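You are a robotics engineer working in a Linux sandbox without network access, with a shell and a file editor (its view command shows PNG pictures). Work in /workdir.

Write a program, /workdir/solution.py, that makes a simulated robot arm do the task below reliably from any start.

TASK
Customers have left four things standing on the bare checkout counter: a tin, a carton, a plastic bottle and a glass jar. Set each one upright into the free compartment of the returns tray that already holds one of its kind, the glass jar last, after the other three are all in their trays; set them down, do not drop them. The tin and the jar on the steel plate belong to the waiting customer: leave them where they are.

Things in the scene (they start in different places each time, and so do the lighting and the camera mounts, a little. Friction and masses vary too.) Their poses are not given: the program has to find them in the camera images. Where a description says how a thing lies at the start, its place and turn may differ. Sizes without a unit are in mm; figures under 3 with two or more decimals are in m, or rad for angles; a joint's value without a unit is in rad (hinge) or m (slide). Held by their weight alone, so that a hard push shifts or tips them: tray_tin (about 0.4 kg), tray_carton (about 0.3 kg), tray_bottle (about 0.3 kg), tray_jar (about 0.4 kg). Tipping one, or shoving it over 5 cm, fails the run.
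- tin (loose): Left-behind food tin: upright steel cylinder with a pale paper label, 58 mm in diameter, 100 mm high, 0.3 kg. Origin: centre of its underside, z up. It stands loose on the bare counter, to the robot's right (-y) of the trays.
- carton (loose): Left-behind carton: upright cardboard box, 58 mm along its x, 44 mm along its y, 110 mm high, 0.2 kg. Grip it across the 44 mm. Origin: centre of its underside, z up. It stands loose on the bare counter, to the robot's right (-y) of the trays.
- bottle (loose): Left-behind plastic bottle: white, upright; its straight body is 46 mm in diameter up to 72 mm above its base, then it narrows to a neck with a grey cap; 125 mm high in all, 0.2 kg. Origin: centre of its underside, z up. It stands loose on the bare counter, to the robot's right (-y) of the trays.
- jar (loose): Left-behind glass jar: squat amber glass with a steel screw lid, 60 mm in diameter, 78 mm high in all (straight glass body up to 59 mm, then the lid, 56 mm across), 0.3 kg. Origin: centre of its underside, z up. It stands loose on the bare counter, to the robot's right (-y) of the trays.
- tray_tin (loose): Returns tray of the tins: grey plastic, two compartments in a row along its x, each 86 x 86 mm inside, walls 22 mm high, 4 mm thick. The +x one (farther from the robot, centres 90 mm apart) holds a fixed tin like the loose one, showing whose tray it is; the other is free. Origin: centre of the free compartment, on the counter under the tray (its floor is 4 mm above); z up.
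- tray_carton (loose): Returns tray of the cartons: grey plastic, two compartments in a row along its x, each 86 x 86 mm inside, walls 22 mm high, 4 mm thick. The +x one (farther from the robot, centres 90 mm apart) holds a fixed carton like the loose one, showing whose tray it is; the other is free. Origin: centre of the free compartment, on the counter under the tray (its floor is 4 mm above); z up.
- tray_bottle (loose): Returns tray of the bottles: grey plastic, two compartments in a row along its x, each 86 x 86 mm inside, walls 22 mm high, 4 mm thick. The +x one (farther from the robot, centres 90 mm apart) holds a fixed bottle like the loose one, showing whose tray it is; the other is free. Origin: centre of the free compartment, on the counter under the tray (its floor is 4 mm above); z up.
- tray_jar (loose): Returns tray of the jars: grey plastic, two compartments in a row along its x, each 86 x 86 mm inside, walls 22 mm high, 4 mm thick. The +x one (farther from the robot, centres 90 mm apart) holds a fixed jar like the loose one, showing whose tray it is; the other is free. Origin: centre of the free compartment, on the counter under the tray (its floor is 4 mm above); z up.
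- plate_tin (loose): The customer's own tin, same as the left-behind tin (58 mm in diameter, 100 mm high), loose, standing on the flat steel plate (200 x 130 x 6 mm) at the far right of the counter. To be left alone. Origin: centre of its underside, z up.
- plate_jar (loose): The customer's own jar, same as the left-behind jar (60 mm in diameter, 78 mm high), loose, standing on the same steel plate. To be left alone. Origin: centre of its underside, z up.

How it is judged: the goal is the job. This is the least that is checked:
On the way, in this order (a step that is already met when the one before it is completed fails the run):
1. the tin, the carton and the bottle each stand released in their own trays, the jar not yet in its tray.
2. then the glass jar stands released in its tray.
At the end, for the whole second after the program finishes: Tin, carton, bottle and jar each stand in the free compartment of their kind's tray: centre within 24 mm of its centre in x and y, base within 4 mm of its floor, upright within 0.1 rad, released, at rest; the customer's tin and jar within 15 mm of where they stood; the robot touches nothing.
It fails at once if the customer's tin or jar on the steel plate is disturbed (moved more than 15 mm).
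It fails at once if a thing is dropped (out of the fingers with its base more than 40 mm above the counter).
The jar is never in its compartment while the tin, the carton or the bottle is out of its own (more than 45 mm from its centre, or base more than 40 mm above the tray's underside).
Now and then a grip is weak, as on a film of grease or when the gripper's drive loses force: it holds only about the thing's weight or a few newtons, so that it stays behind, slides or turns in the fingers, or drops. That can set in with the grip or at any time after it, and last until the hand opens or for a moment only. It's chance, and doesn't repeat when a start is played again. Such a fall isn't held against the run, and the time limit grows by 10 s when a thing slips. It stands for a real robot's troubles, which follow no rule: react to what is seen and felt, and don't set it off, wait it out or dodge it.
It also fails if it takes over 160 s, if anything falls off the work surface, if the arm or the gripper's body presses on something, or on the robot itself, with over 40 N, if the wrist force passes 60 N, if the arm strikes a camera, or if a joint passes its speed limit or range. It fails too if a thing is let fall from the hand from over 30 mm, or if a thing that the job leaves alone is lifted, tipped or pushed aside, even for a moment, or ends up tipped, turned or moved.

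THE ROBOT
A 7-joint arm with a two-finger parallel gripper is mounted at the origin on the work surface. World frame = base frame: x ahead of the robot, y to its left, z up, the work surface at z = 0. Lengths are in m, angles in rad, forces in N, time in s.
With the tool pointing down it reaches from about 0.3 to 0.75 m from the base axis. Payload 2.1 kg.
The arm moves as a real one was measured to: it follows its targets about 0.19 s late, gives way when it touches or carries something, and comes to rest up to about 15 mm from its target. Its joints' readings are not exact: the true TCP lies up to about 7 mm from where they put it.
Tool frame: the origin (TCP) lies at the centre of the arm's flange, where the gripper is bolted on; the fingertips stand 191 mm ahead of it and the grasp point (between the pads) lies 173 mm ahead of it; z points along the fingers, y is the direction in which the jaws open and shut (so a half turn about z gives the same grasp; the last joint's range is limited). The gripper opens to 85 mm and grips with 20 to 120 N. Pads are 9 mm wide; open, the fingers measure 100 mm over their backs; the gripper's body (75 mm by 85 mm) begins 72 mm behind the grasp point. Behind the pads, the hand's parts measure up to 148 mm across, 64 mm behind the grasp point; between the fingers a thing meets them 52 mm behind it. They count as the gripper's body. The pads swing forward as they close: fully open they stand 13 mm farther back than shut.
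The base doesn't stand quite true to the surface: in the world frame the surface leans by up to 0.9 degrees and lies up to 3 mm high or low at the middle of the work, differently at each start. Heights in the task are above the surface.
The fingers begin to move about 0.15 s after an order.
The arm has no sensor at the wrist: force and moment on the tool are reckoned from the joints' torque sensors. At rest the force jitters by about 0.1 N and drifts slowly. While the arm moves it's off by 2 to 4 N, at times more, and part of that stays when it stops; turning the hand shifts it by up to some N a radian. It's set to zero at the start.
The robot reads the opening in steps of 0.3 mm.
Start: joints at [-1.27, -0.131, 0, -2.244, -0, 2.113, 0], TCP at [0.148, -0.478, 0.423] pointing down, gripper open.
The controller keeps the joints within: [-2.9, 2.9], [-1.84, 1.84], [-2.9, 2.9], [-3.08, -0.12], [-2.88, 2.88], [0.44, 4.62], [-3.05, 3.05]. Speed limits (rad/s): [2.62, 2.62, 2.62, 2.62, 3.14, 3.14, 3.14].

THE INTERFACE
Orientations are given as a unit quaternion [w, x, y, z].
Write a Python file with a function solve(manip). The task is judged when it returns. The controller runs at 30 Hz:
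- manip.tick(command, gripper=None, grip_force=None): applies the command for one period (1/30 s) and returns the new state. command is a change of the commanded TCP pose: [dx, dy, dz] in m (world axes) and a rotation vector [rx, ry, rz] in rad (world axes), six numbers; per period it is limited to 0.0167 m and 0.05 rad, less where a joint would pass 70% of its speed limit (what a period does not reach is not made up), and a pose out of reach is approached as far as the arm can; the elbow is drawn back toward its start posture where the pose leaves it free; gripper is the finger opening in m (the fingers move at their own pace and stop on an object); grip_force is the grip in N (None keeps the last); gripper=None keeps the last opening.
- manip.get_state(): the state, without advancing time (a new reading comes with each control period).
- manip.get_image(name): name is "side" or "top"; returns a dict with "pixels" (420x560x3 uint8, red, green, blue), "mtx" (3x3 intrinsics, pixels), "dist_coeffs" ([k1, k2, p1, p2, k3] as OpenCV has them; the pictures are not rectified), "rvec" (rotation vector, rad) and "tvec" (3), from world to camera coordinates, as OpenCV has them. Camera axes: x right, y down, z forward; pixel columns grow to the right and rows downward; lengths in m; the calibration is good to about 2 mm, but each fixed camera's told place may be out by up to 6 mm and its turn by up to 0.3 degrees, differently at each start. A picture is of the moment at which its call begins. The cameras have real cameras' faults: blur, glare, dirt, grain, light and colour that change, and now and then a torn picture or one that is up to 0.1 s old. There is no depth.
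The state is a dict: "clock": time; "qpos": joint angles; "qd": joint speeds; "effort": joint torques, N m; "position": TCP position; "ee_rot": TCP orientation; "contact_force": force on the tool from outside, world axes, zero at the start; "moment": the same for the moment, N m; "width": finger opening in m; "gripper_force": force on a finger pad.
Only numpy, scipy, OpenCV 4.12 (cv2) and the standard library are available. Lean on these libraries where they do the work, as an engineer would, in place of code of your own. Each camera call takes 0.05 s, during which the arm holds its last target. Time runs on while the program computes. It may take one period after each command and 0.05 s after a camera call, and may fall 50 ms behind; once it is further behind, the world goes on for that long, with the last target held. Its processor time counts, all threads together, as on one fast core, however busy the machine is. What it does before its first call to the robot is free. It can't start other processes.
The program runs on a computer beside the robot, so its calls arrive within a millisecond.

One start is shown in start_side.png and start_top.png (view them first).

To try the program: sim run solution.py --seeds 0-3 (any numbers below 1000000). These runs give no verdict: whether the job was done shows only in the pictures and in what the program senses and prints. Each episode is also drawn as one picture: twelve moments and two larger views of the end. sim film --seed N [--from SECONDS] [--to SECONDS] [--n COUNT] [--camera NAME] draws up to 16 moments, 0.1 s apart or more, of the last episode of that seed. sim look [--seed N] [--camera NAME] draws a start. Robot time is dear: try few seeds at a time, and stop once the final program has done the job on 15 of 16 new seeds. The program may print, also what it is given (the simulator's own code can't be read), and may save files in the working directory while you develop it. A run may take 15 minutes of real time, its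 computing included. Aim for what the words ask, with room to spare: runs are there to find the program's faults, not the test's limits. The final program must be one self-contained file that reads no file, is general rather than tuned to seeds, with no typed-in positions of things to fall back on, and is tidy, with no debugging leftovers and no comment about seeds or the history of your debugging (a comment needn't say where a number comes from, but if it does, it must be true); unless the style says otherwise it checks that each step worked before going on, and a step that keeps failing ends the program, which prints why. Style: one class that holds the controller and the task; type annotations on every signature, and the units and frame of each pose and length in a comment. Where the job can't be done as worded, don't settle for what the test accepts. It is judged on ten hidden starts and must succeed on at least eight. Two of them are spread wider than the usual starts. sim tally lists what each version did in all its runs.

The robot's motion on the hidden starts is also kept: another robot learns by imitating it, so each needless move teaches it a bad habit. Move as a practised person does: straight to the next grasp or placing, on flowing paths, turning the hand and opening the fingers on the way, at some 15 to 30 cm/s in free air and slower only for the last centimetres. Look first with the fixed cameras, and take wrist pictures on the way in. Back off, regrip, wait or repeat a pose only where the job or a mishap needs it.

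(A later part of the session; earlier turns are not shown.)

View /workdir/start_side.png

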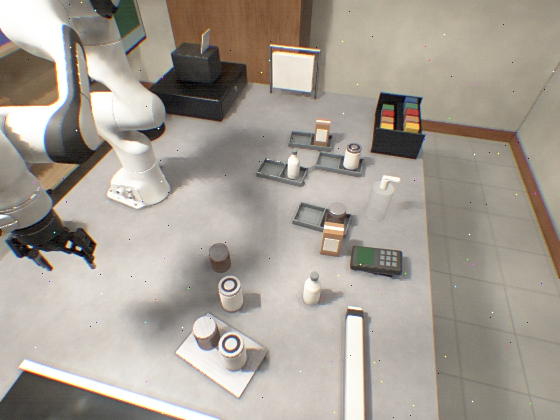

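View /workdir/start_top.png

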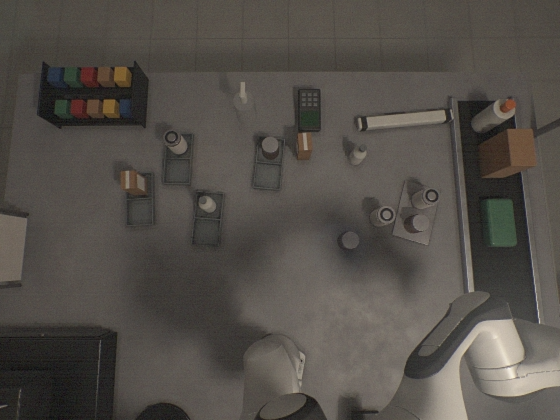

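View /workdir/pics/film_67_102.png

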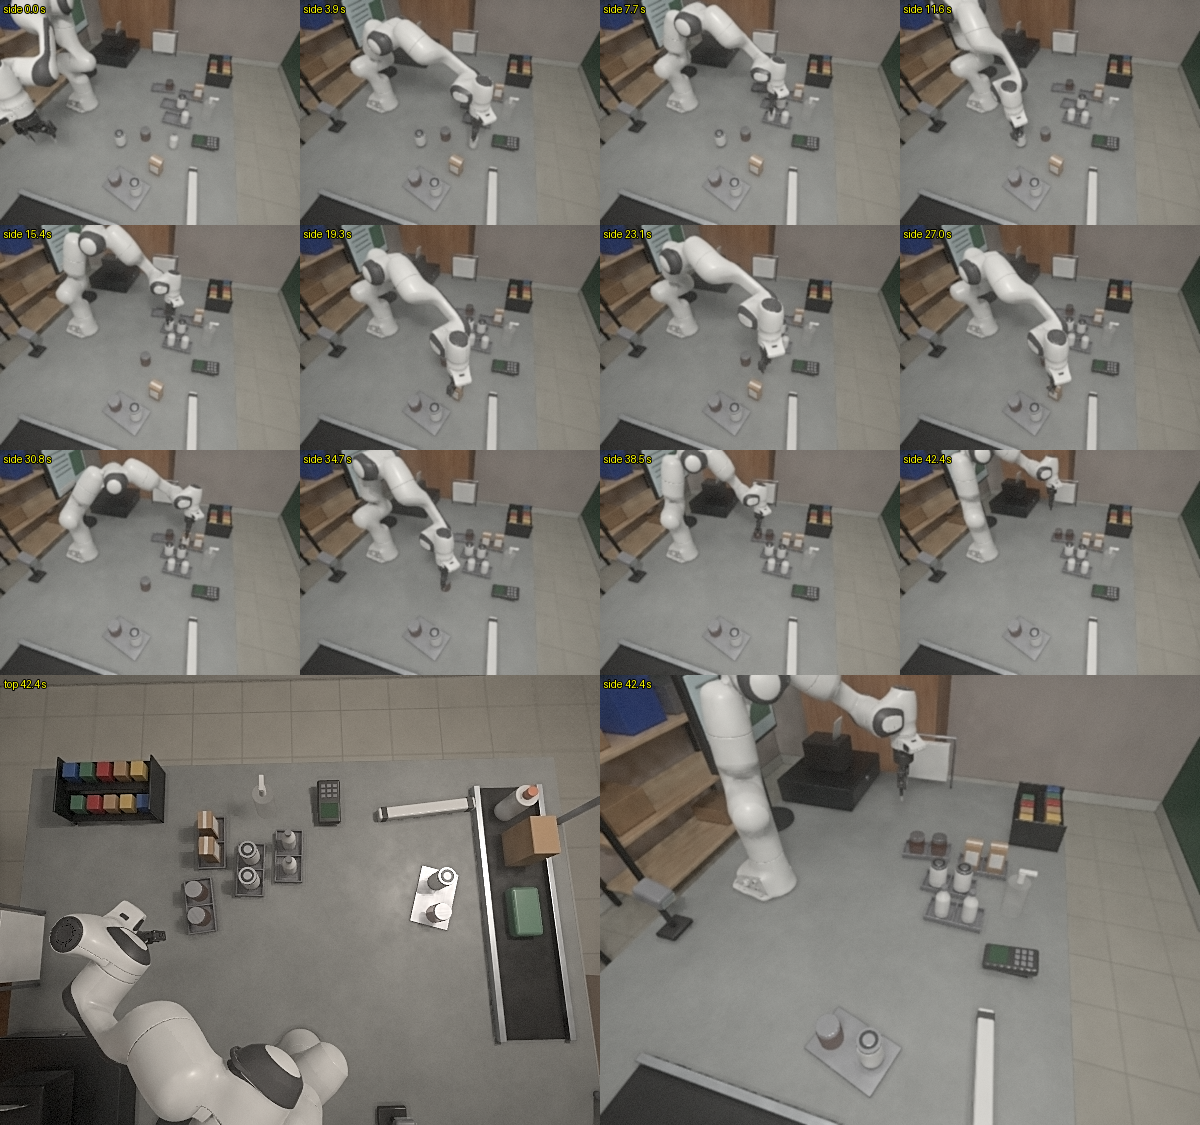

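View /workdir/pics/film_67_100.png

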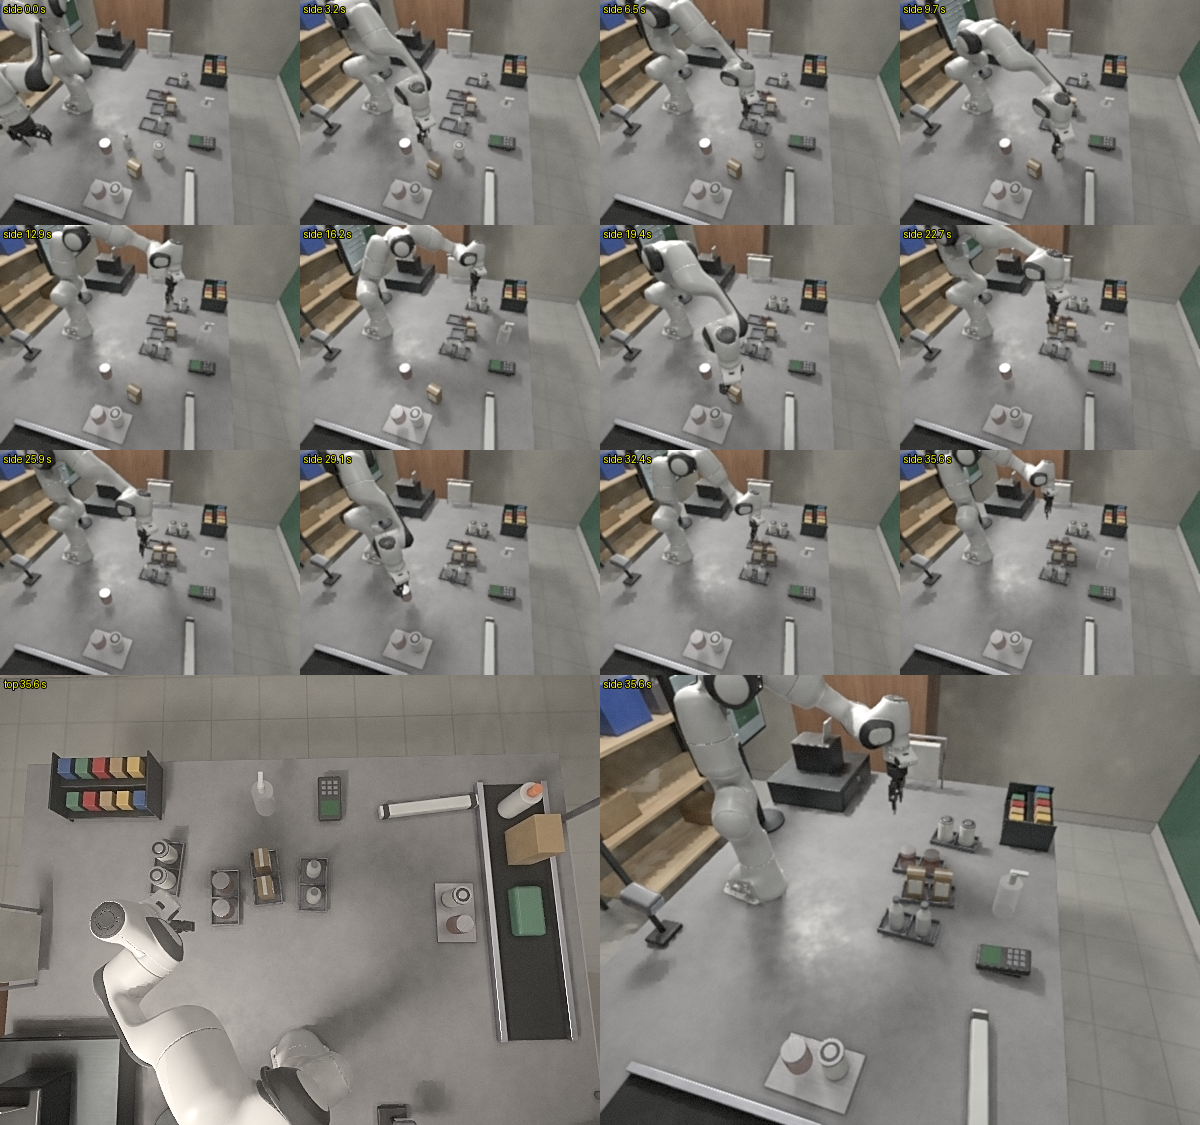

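```bash
cd /workdir && sim run solution.py --seeds 104-109
```

```text
seed 104: ran (37.63 s, 0.32 s of it while the program computed)
  peaks (forces smoothed over 0.04 s; joint_speed as a share of its limit): {'wrist_N': 12.26, 'joint_speed': 0.33}
  printed:
    All four things were seen standing in their trays.
seed 105: ran (37.58 s, 0.36 s of it while the program computed)
  peaks (forces smoothed over 0.04 s; joint_speed as a share of its limit): {'wrist_N': 12.29, 'joint_speed': 0.41}
  printed:
    All four things were seen standing in their trays.
seed 106: ran (36.83 s, 0.31 s of it while the program computed)
  peaks (forces smoothed over 0.04 s; joint_speed as a share of its limit): {'wrist_N': 11.8, 'joint_speed': 0.35}
  printed:
    All four things were seen standing in their trays.
seed 107: ran (34.52 s, 0.3 s of it while the program computed)
  peaks (forces smoothed over 0.04 s; joint_speed as a share of its limit): {'wrist_N': 13.74, 'joint_speed': 0.4}
  printed:
    All four things were seen standing in their trays.
seed 108: ran (38.78 s, 0.33 s of it while the program computed)
  peaks (forces smoothed over 0.04 s; joint_speed as a share of its limit): {'wrist_N': 11.69, 'joint_speed': 0.4}
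  printed:
    All four things were seen standing in their trays.
seed 109: ran (43.68 s, 0.26 s of it while the program computed)
  peaks (forces smoothed over 0.04 s; joint_speed as a share of its limit): {'wrist_N': 13.69, 'joint_speed': 0.43}
  printed:
    The tin slipped on the way.
    All four things were seen standing in their trays.
seed 104 drawn, picture: /workdir/pics/film_73_104.png
seed 105 drawn, picture: /workdir/pics/film_73_105.png
seed 106 drawn, picture: /workdir/pics/film_73_106.png
seed 107 drawn, picture: /workdir/pics/film_73_107.png
seed 108 drawn, picture: /workdir/pics/film_73_108.png
seed 109 drawn, picture: /workdir/pics/film_73_109.png
6 run
```

```bash
cd /workdir && sim run solution.py --seeds 110-115; sim tally | tail -3
```

```text
seed 110: ran (37.76 s, 0.31 s of it while the program computed)
  peaks (forces smoothed over 0.04 s; joint_speed as a share of its limit): {'wrist_N': 12.45, 'joint_speed': 0.34}
  printed:
    All four things were seen standing in their trays.
seed 111: ran (37.7 s, 0.28 s of it while the program computed)
  peaks (forces smoothed over 0.04 s; joint_speed as a share of its limit): {'wrist_N': 11.82, 'joint_speed': 0.45}
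  printed:
    All four things were seen standing in their trays.
seed 112: ran (35.73 s, 0.35 s of it while the program computed)
  peaks (forces smoothed over 0.04 s; joint_speed as a share of its limit): {'wrist_N': 11.95, 'joint_speed': 0.34}
  printed:
    All four things were seen standing in their trays.
seed 113: ran (46.18 s, 0.93 s of it while the program computed)
  peaks (forces smoothed over 0.04 s; joint_speed as a share of its limit): {'wrist_N': 12.47, 'joint_speed': 0.32}
  printed:
    The jar slipped on the way.
    All four things were seen standing in their trays.
seed 114: ran (44.54 s, 1.09 s of it while the program computed)
  peaks (forces smoothed over 0.04 s; joint_speed as a share of its limit): {'wrist_N': 9.58, 'joint_speed': 0.27}
  printed:
    The tin slipped on the way.
    All four things were seen standing in their trays.
seed 115: ran (36.33 s, 0.31 s of it while the program computed)
  peaks (forces smoothed over 0.04 s; joint_speed as a share of its limit): {'wrist_N': 14.83, 'joint_speed': 0.3}
  printed:
    All four things were seen standing in their trays.
seed 110 drawn, picture: /workdir/pics/film_79_110.png
seed 111 drawn, picture: /workdir/pics/film_79_111.png
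seed 112 drawn, picture: /workdir/pics/film_79_112.png
seed 113 drawn, picture: /workdir/pics/film_79_113.png
seed 114 drawn, picture: /workdir/pics/film_79_114.png
seed 115 drawn, picture: /workdir/pics/film_79_115.png
6 run
version 19, dev.py: 1 runs, on seeds 7; peak wrist force 16 N, highest fall 0 mm, largest shift of a thing to be left alone 0 mm
version 20, dev.py: 8 runs, on seeds 17-24; peak wrist force 13 N, highest fall 0 mm, largest shift of a thing to be left alone 0 mm
version 21, solution.py as it stands: 16 runs, on seeds 100-115; peak wrist force 15 N, highest fall 0 mm, largest shift of a thing to be left alone 0 mm
```

```bash
cd /workdir && cat > /tmp/m.py <<'E'
import cv2,glob,numpy as np
fs=sorted(glob.glob('pics/film_*_1[01][0-9].png'),key=lambda f:f[-7:])
T=[]
for f in fs:
    im=cv2.imread(f)[675:,:600][90:300,110:500]
    im=cv2.resize(im,None,fx=1.6,fy=1.6,interpolation=cv2.INTER_CUBIC)
    cv2.putText(im,f[-7:-4],(5,22),0,0.8,(0,255,255),2); T.append(im)
for k in range(2):
    S=T[8*k:8*k+8]
    cv2.imwrite(f'/tmp/end{k}.png',np.vstack([np.hstack(S[i:i+2]) for i in range(0,8,2)]))
print(len(fs))
E
python /tmp/m.py
```

View /tmp/end0.png

View /tmp/end1.png

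View /workdir/pics/film_79_113.png

View /workdir/pics/film_79_114.png

```text
16
```

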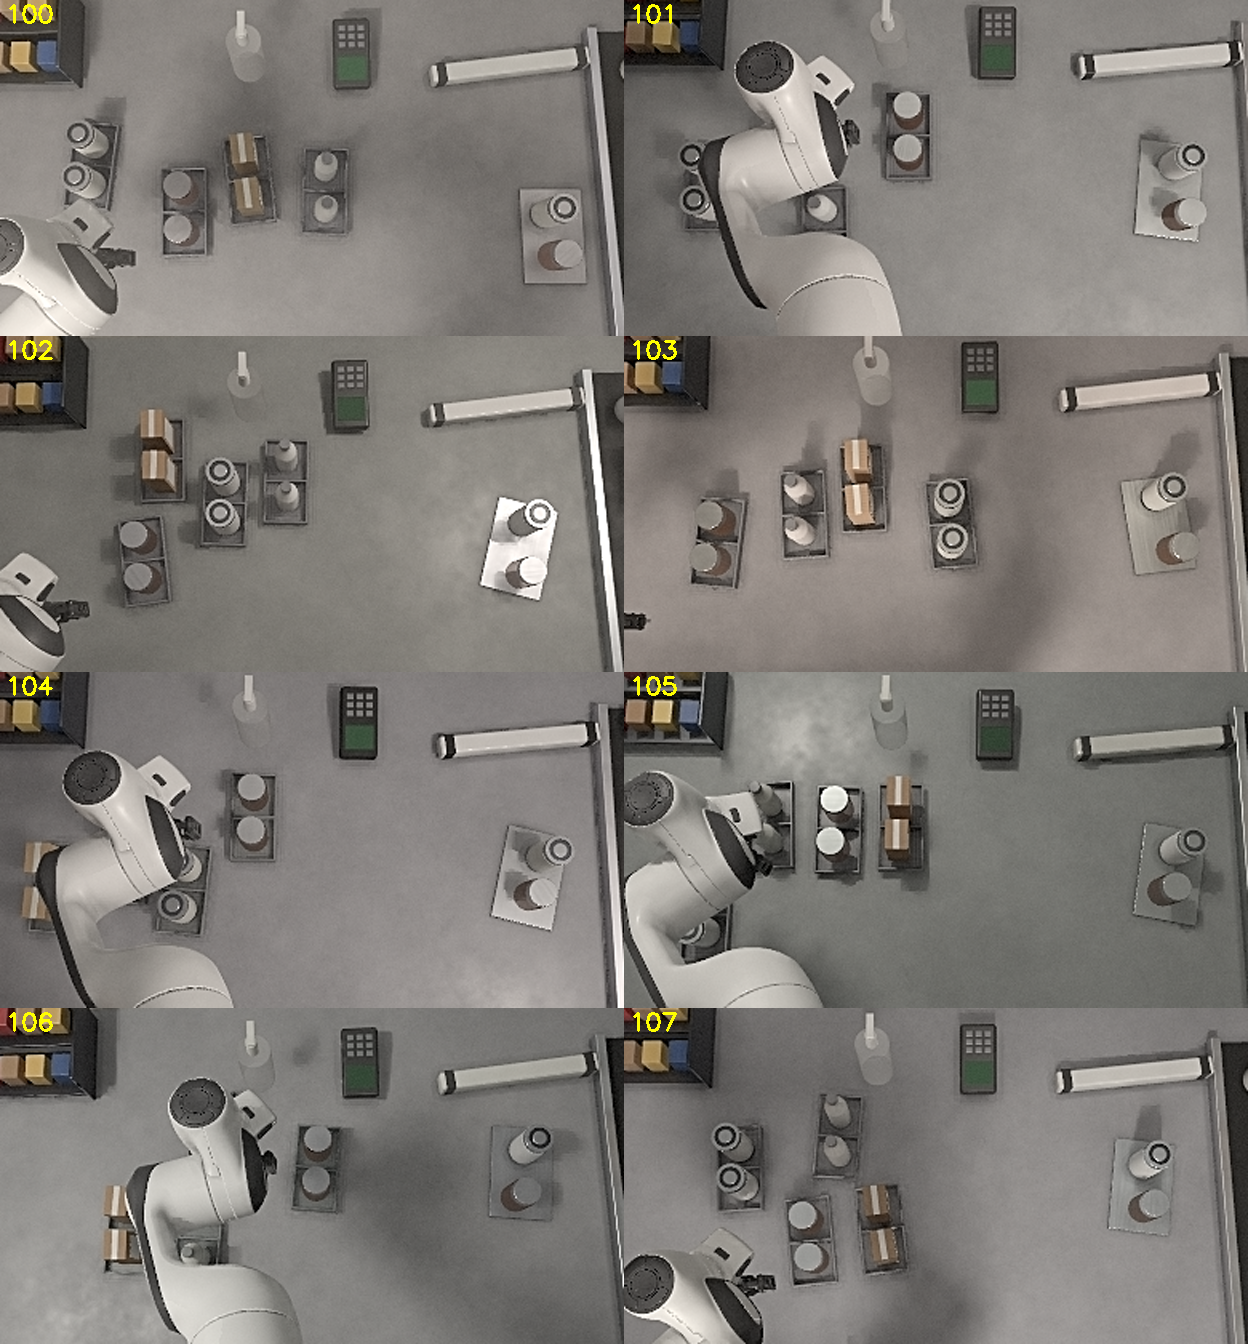

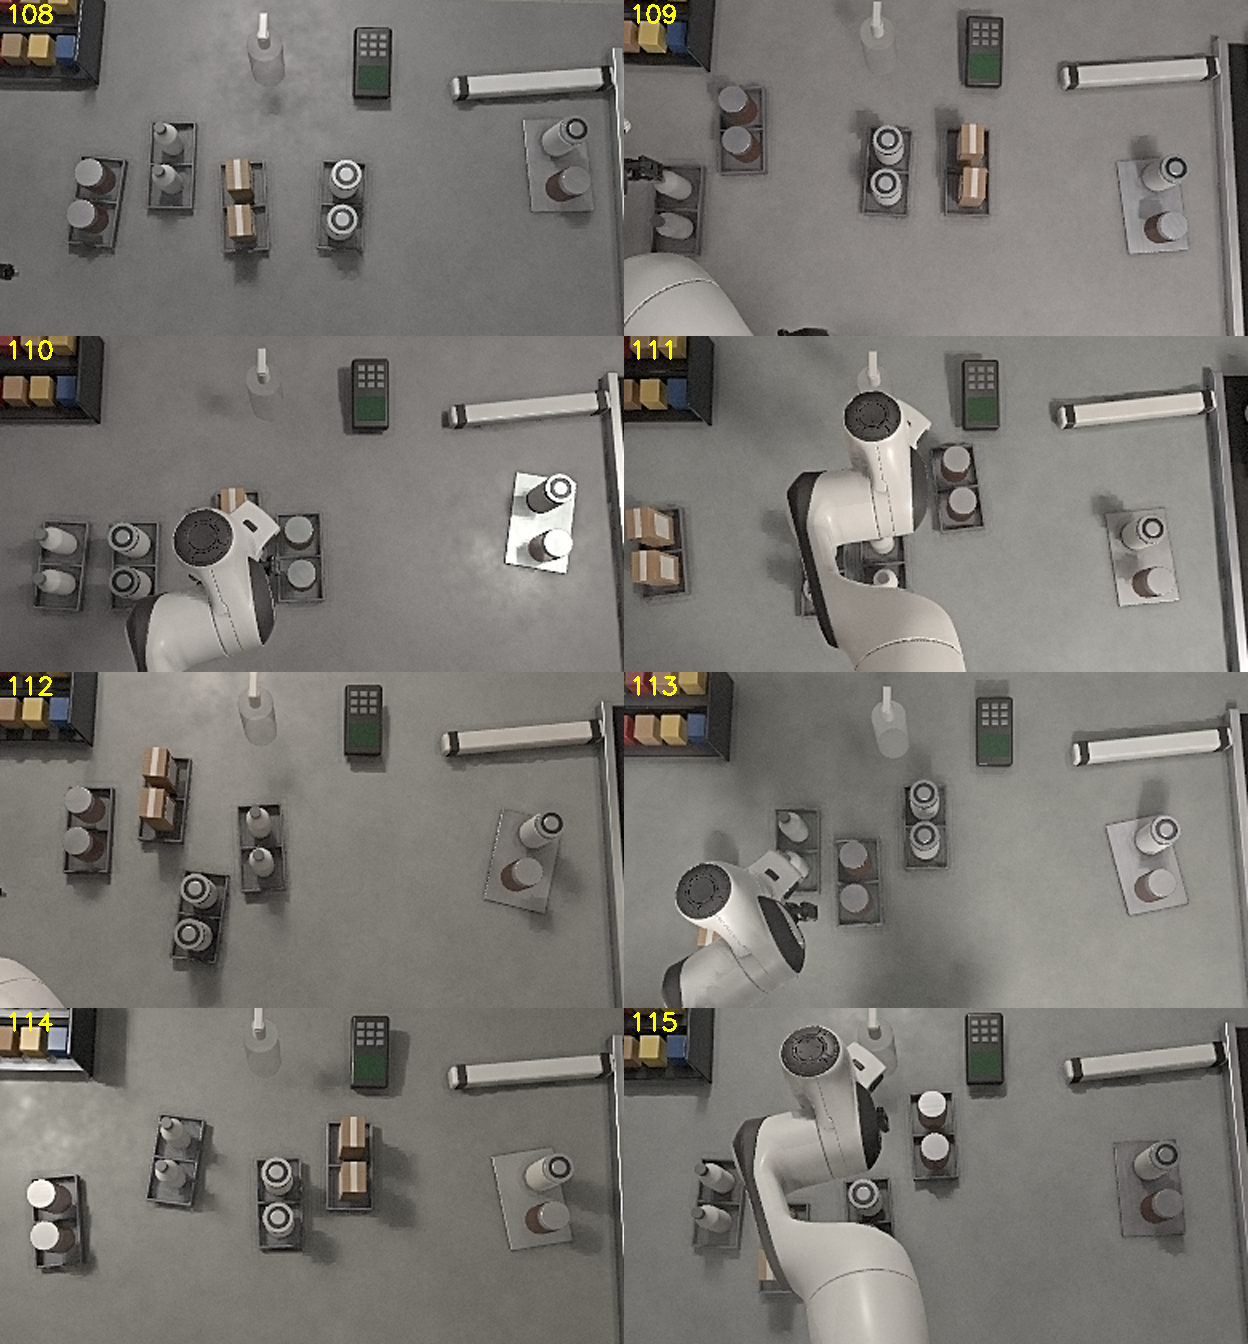

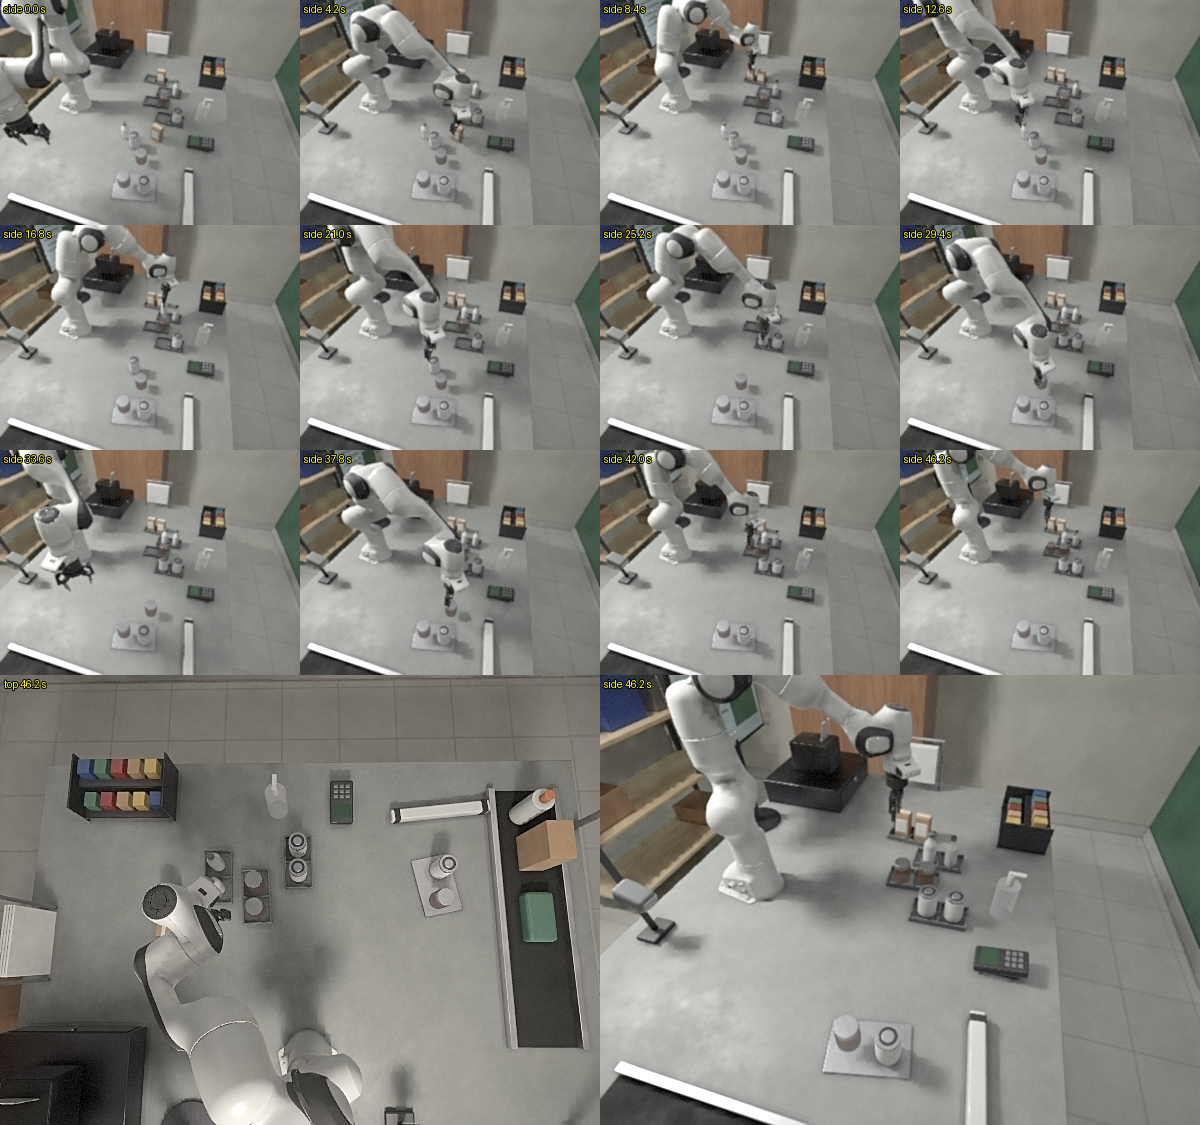

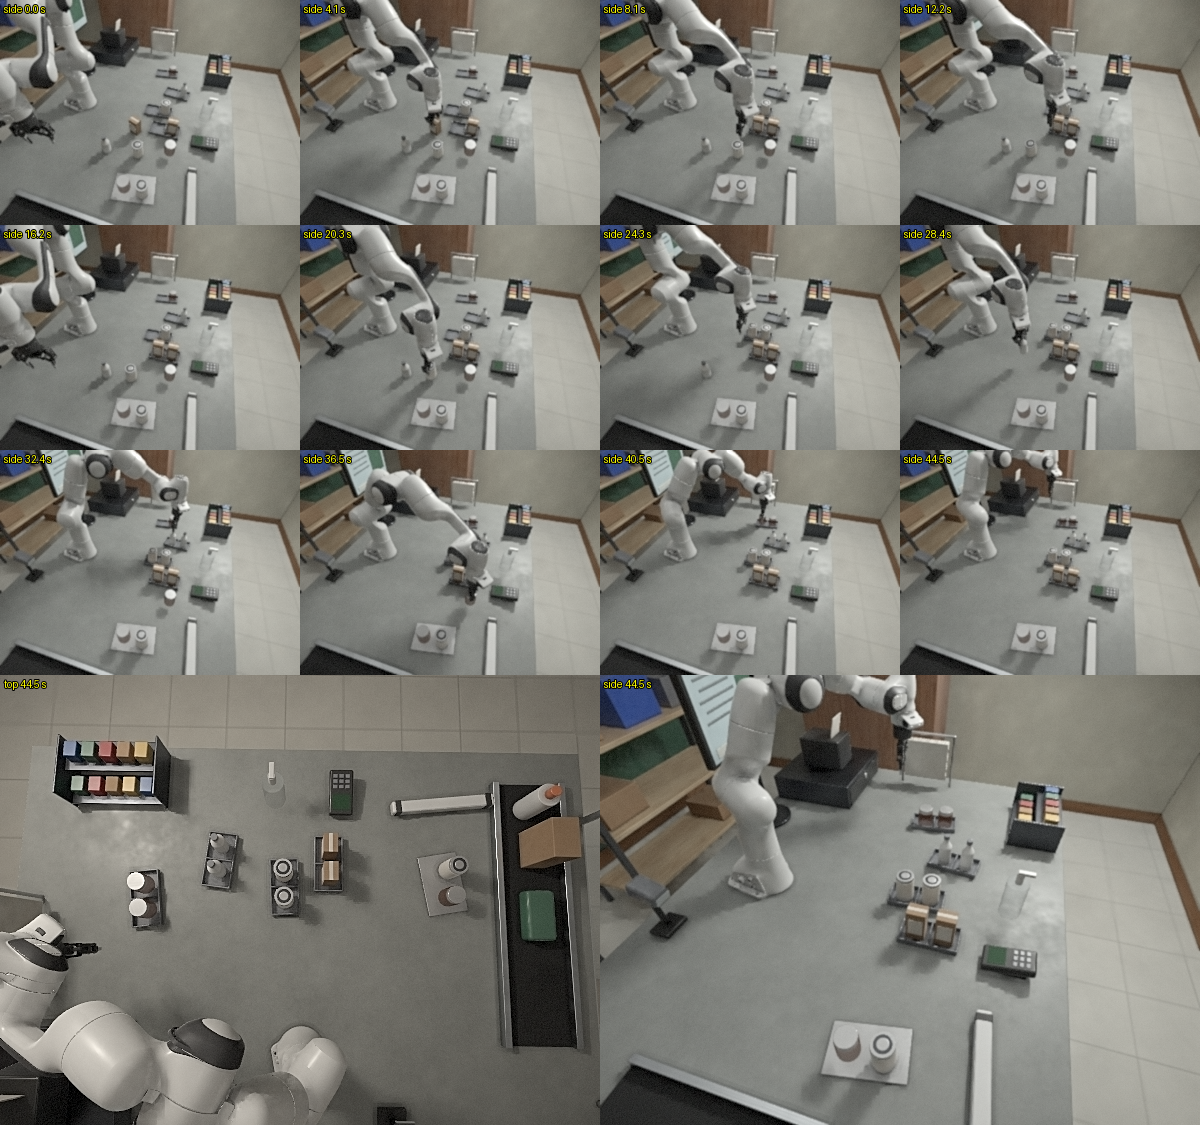

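```bash
cd /workdir && cat > /tmp/m.py <<'E'
import cv2,glob,numpy as np
T=[]
for s in (101,104,105,106,109,110,111,115):
    f=glob.glob(f'pics/film_*_{s}.png')[0]
    im=cv2.imread(f)[675:,600:][105:305,230:450]
    im=cv2.resize(im,None,fx=1.8,fy=1.8,interpolation=cv2.INTER_CUBIC)
    cv2.putText(im,str(s),(5,22),0,0.8,(0,255,255),2); T.append(im)
cv2.imwrite('/tmp/end2.png',np.vstack([np.hstack(T[:4]),np.hstack(T[4:])]))
E
python /tmp/m.py; grep -n -i -E "seed|debug|pickle|open\(" solution.py; sim tally | tail -1
```

View /tmp/end2.png

View /workdir/pics/film_73_109.png

```text
version 21, solution.py as it stands: 16 runs, on seeds 100-115; peak wrist force 15 N, highest fall 0 mm, largest shift of a thing to be left alone 0 mm
```

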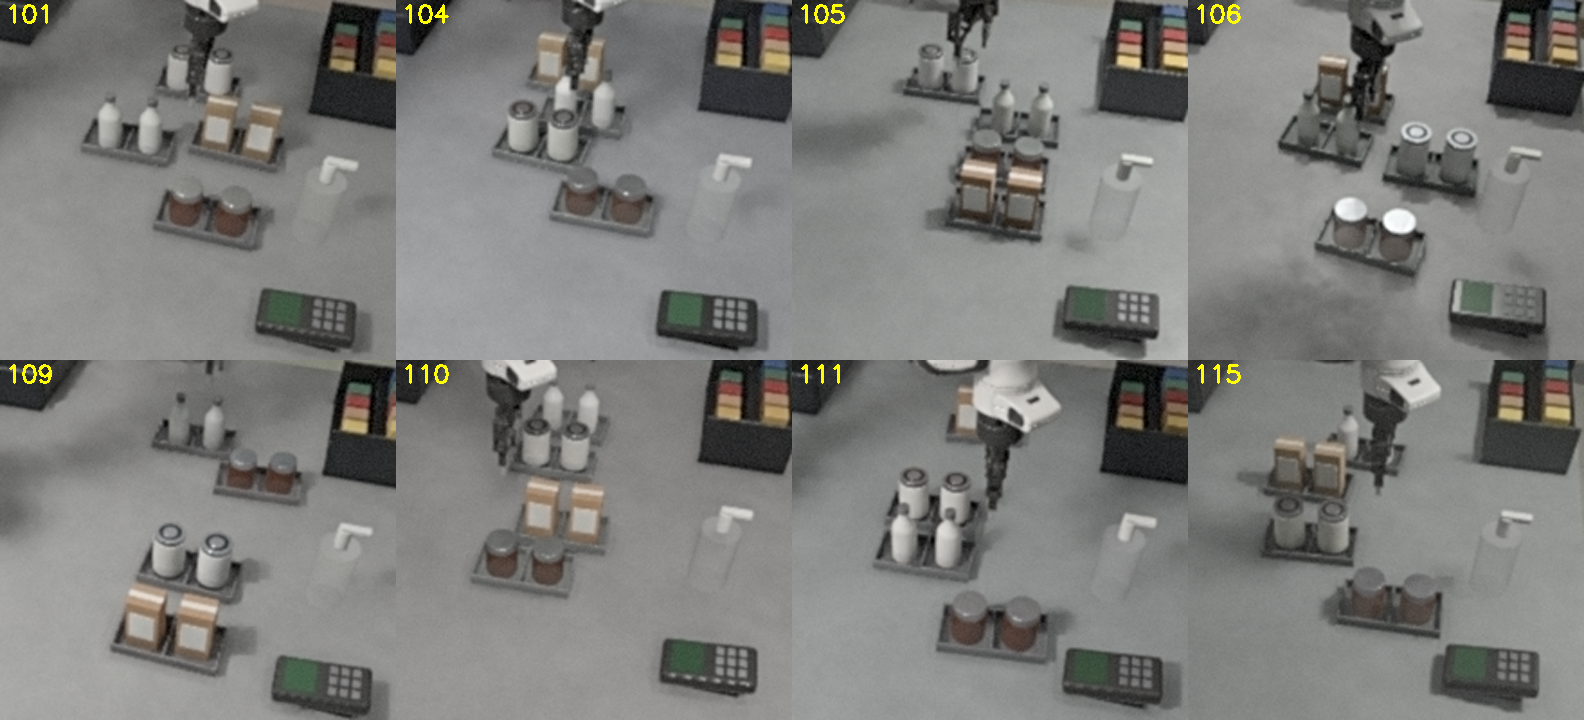

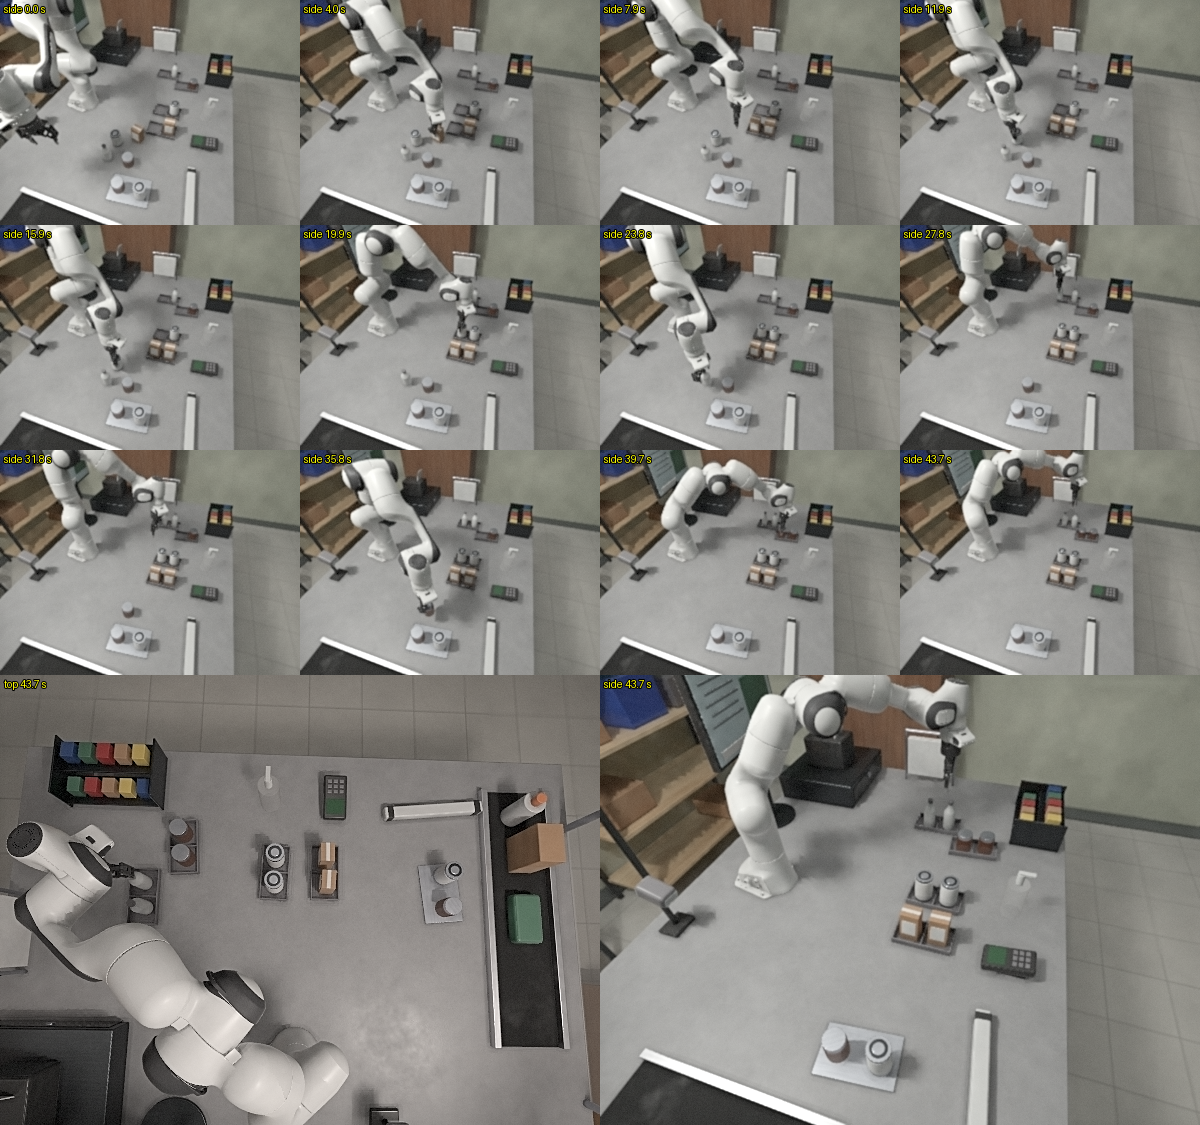

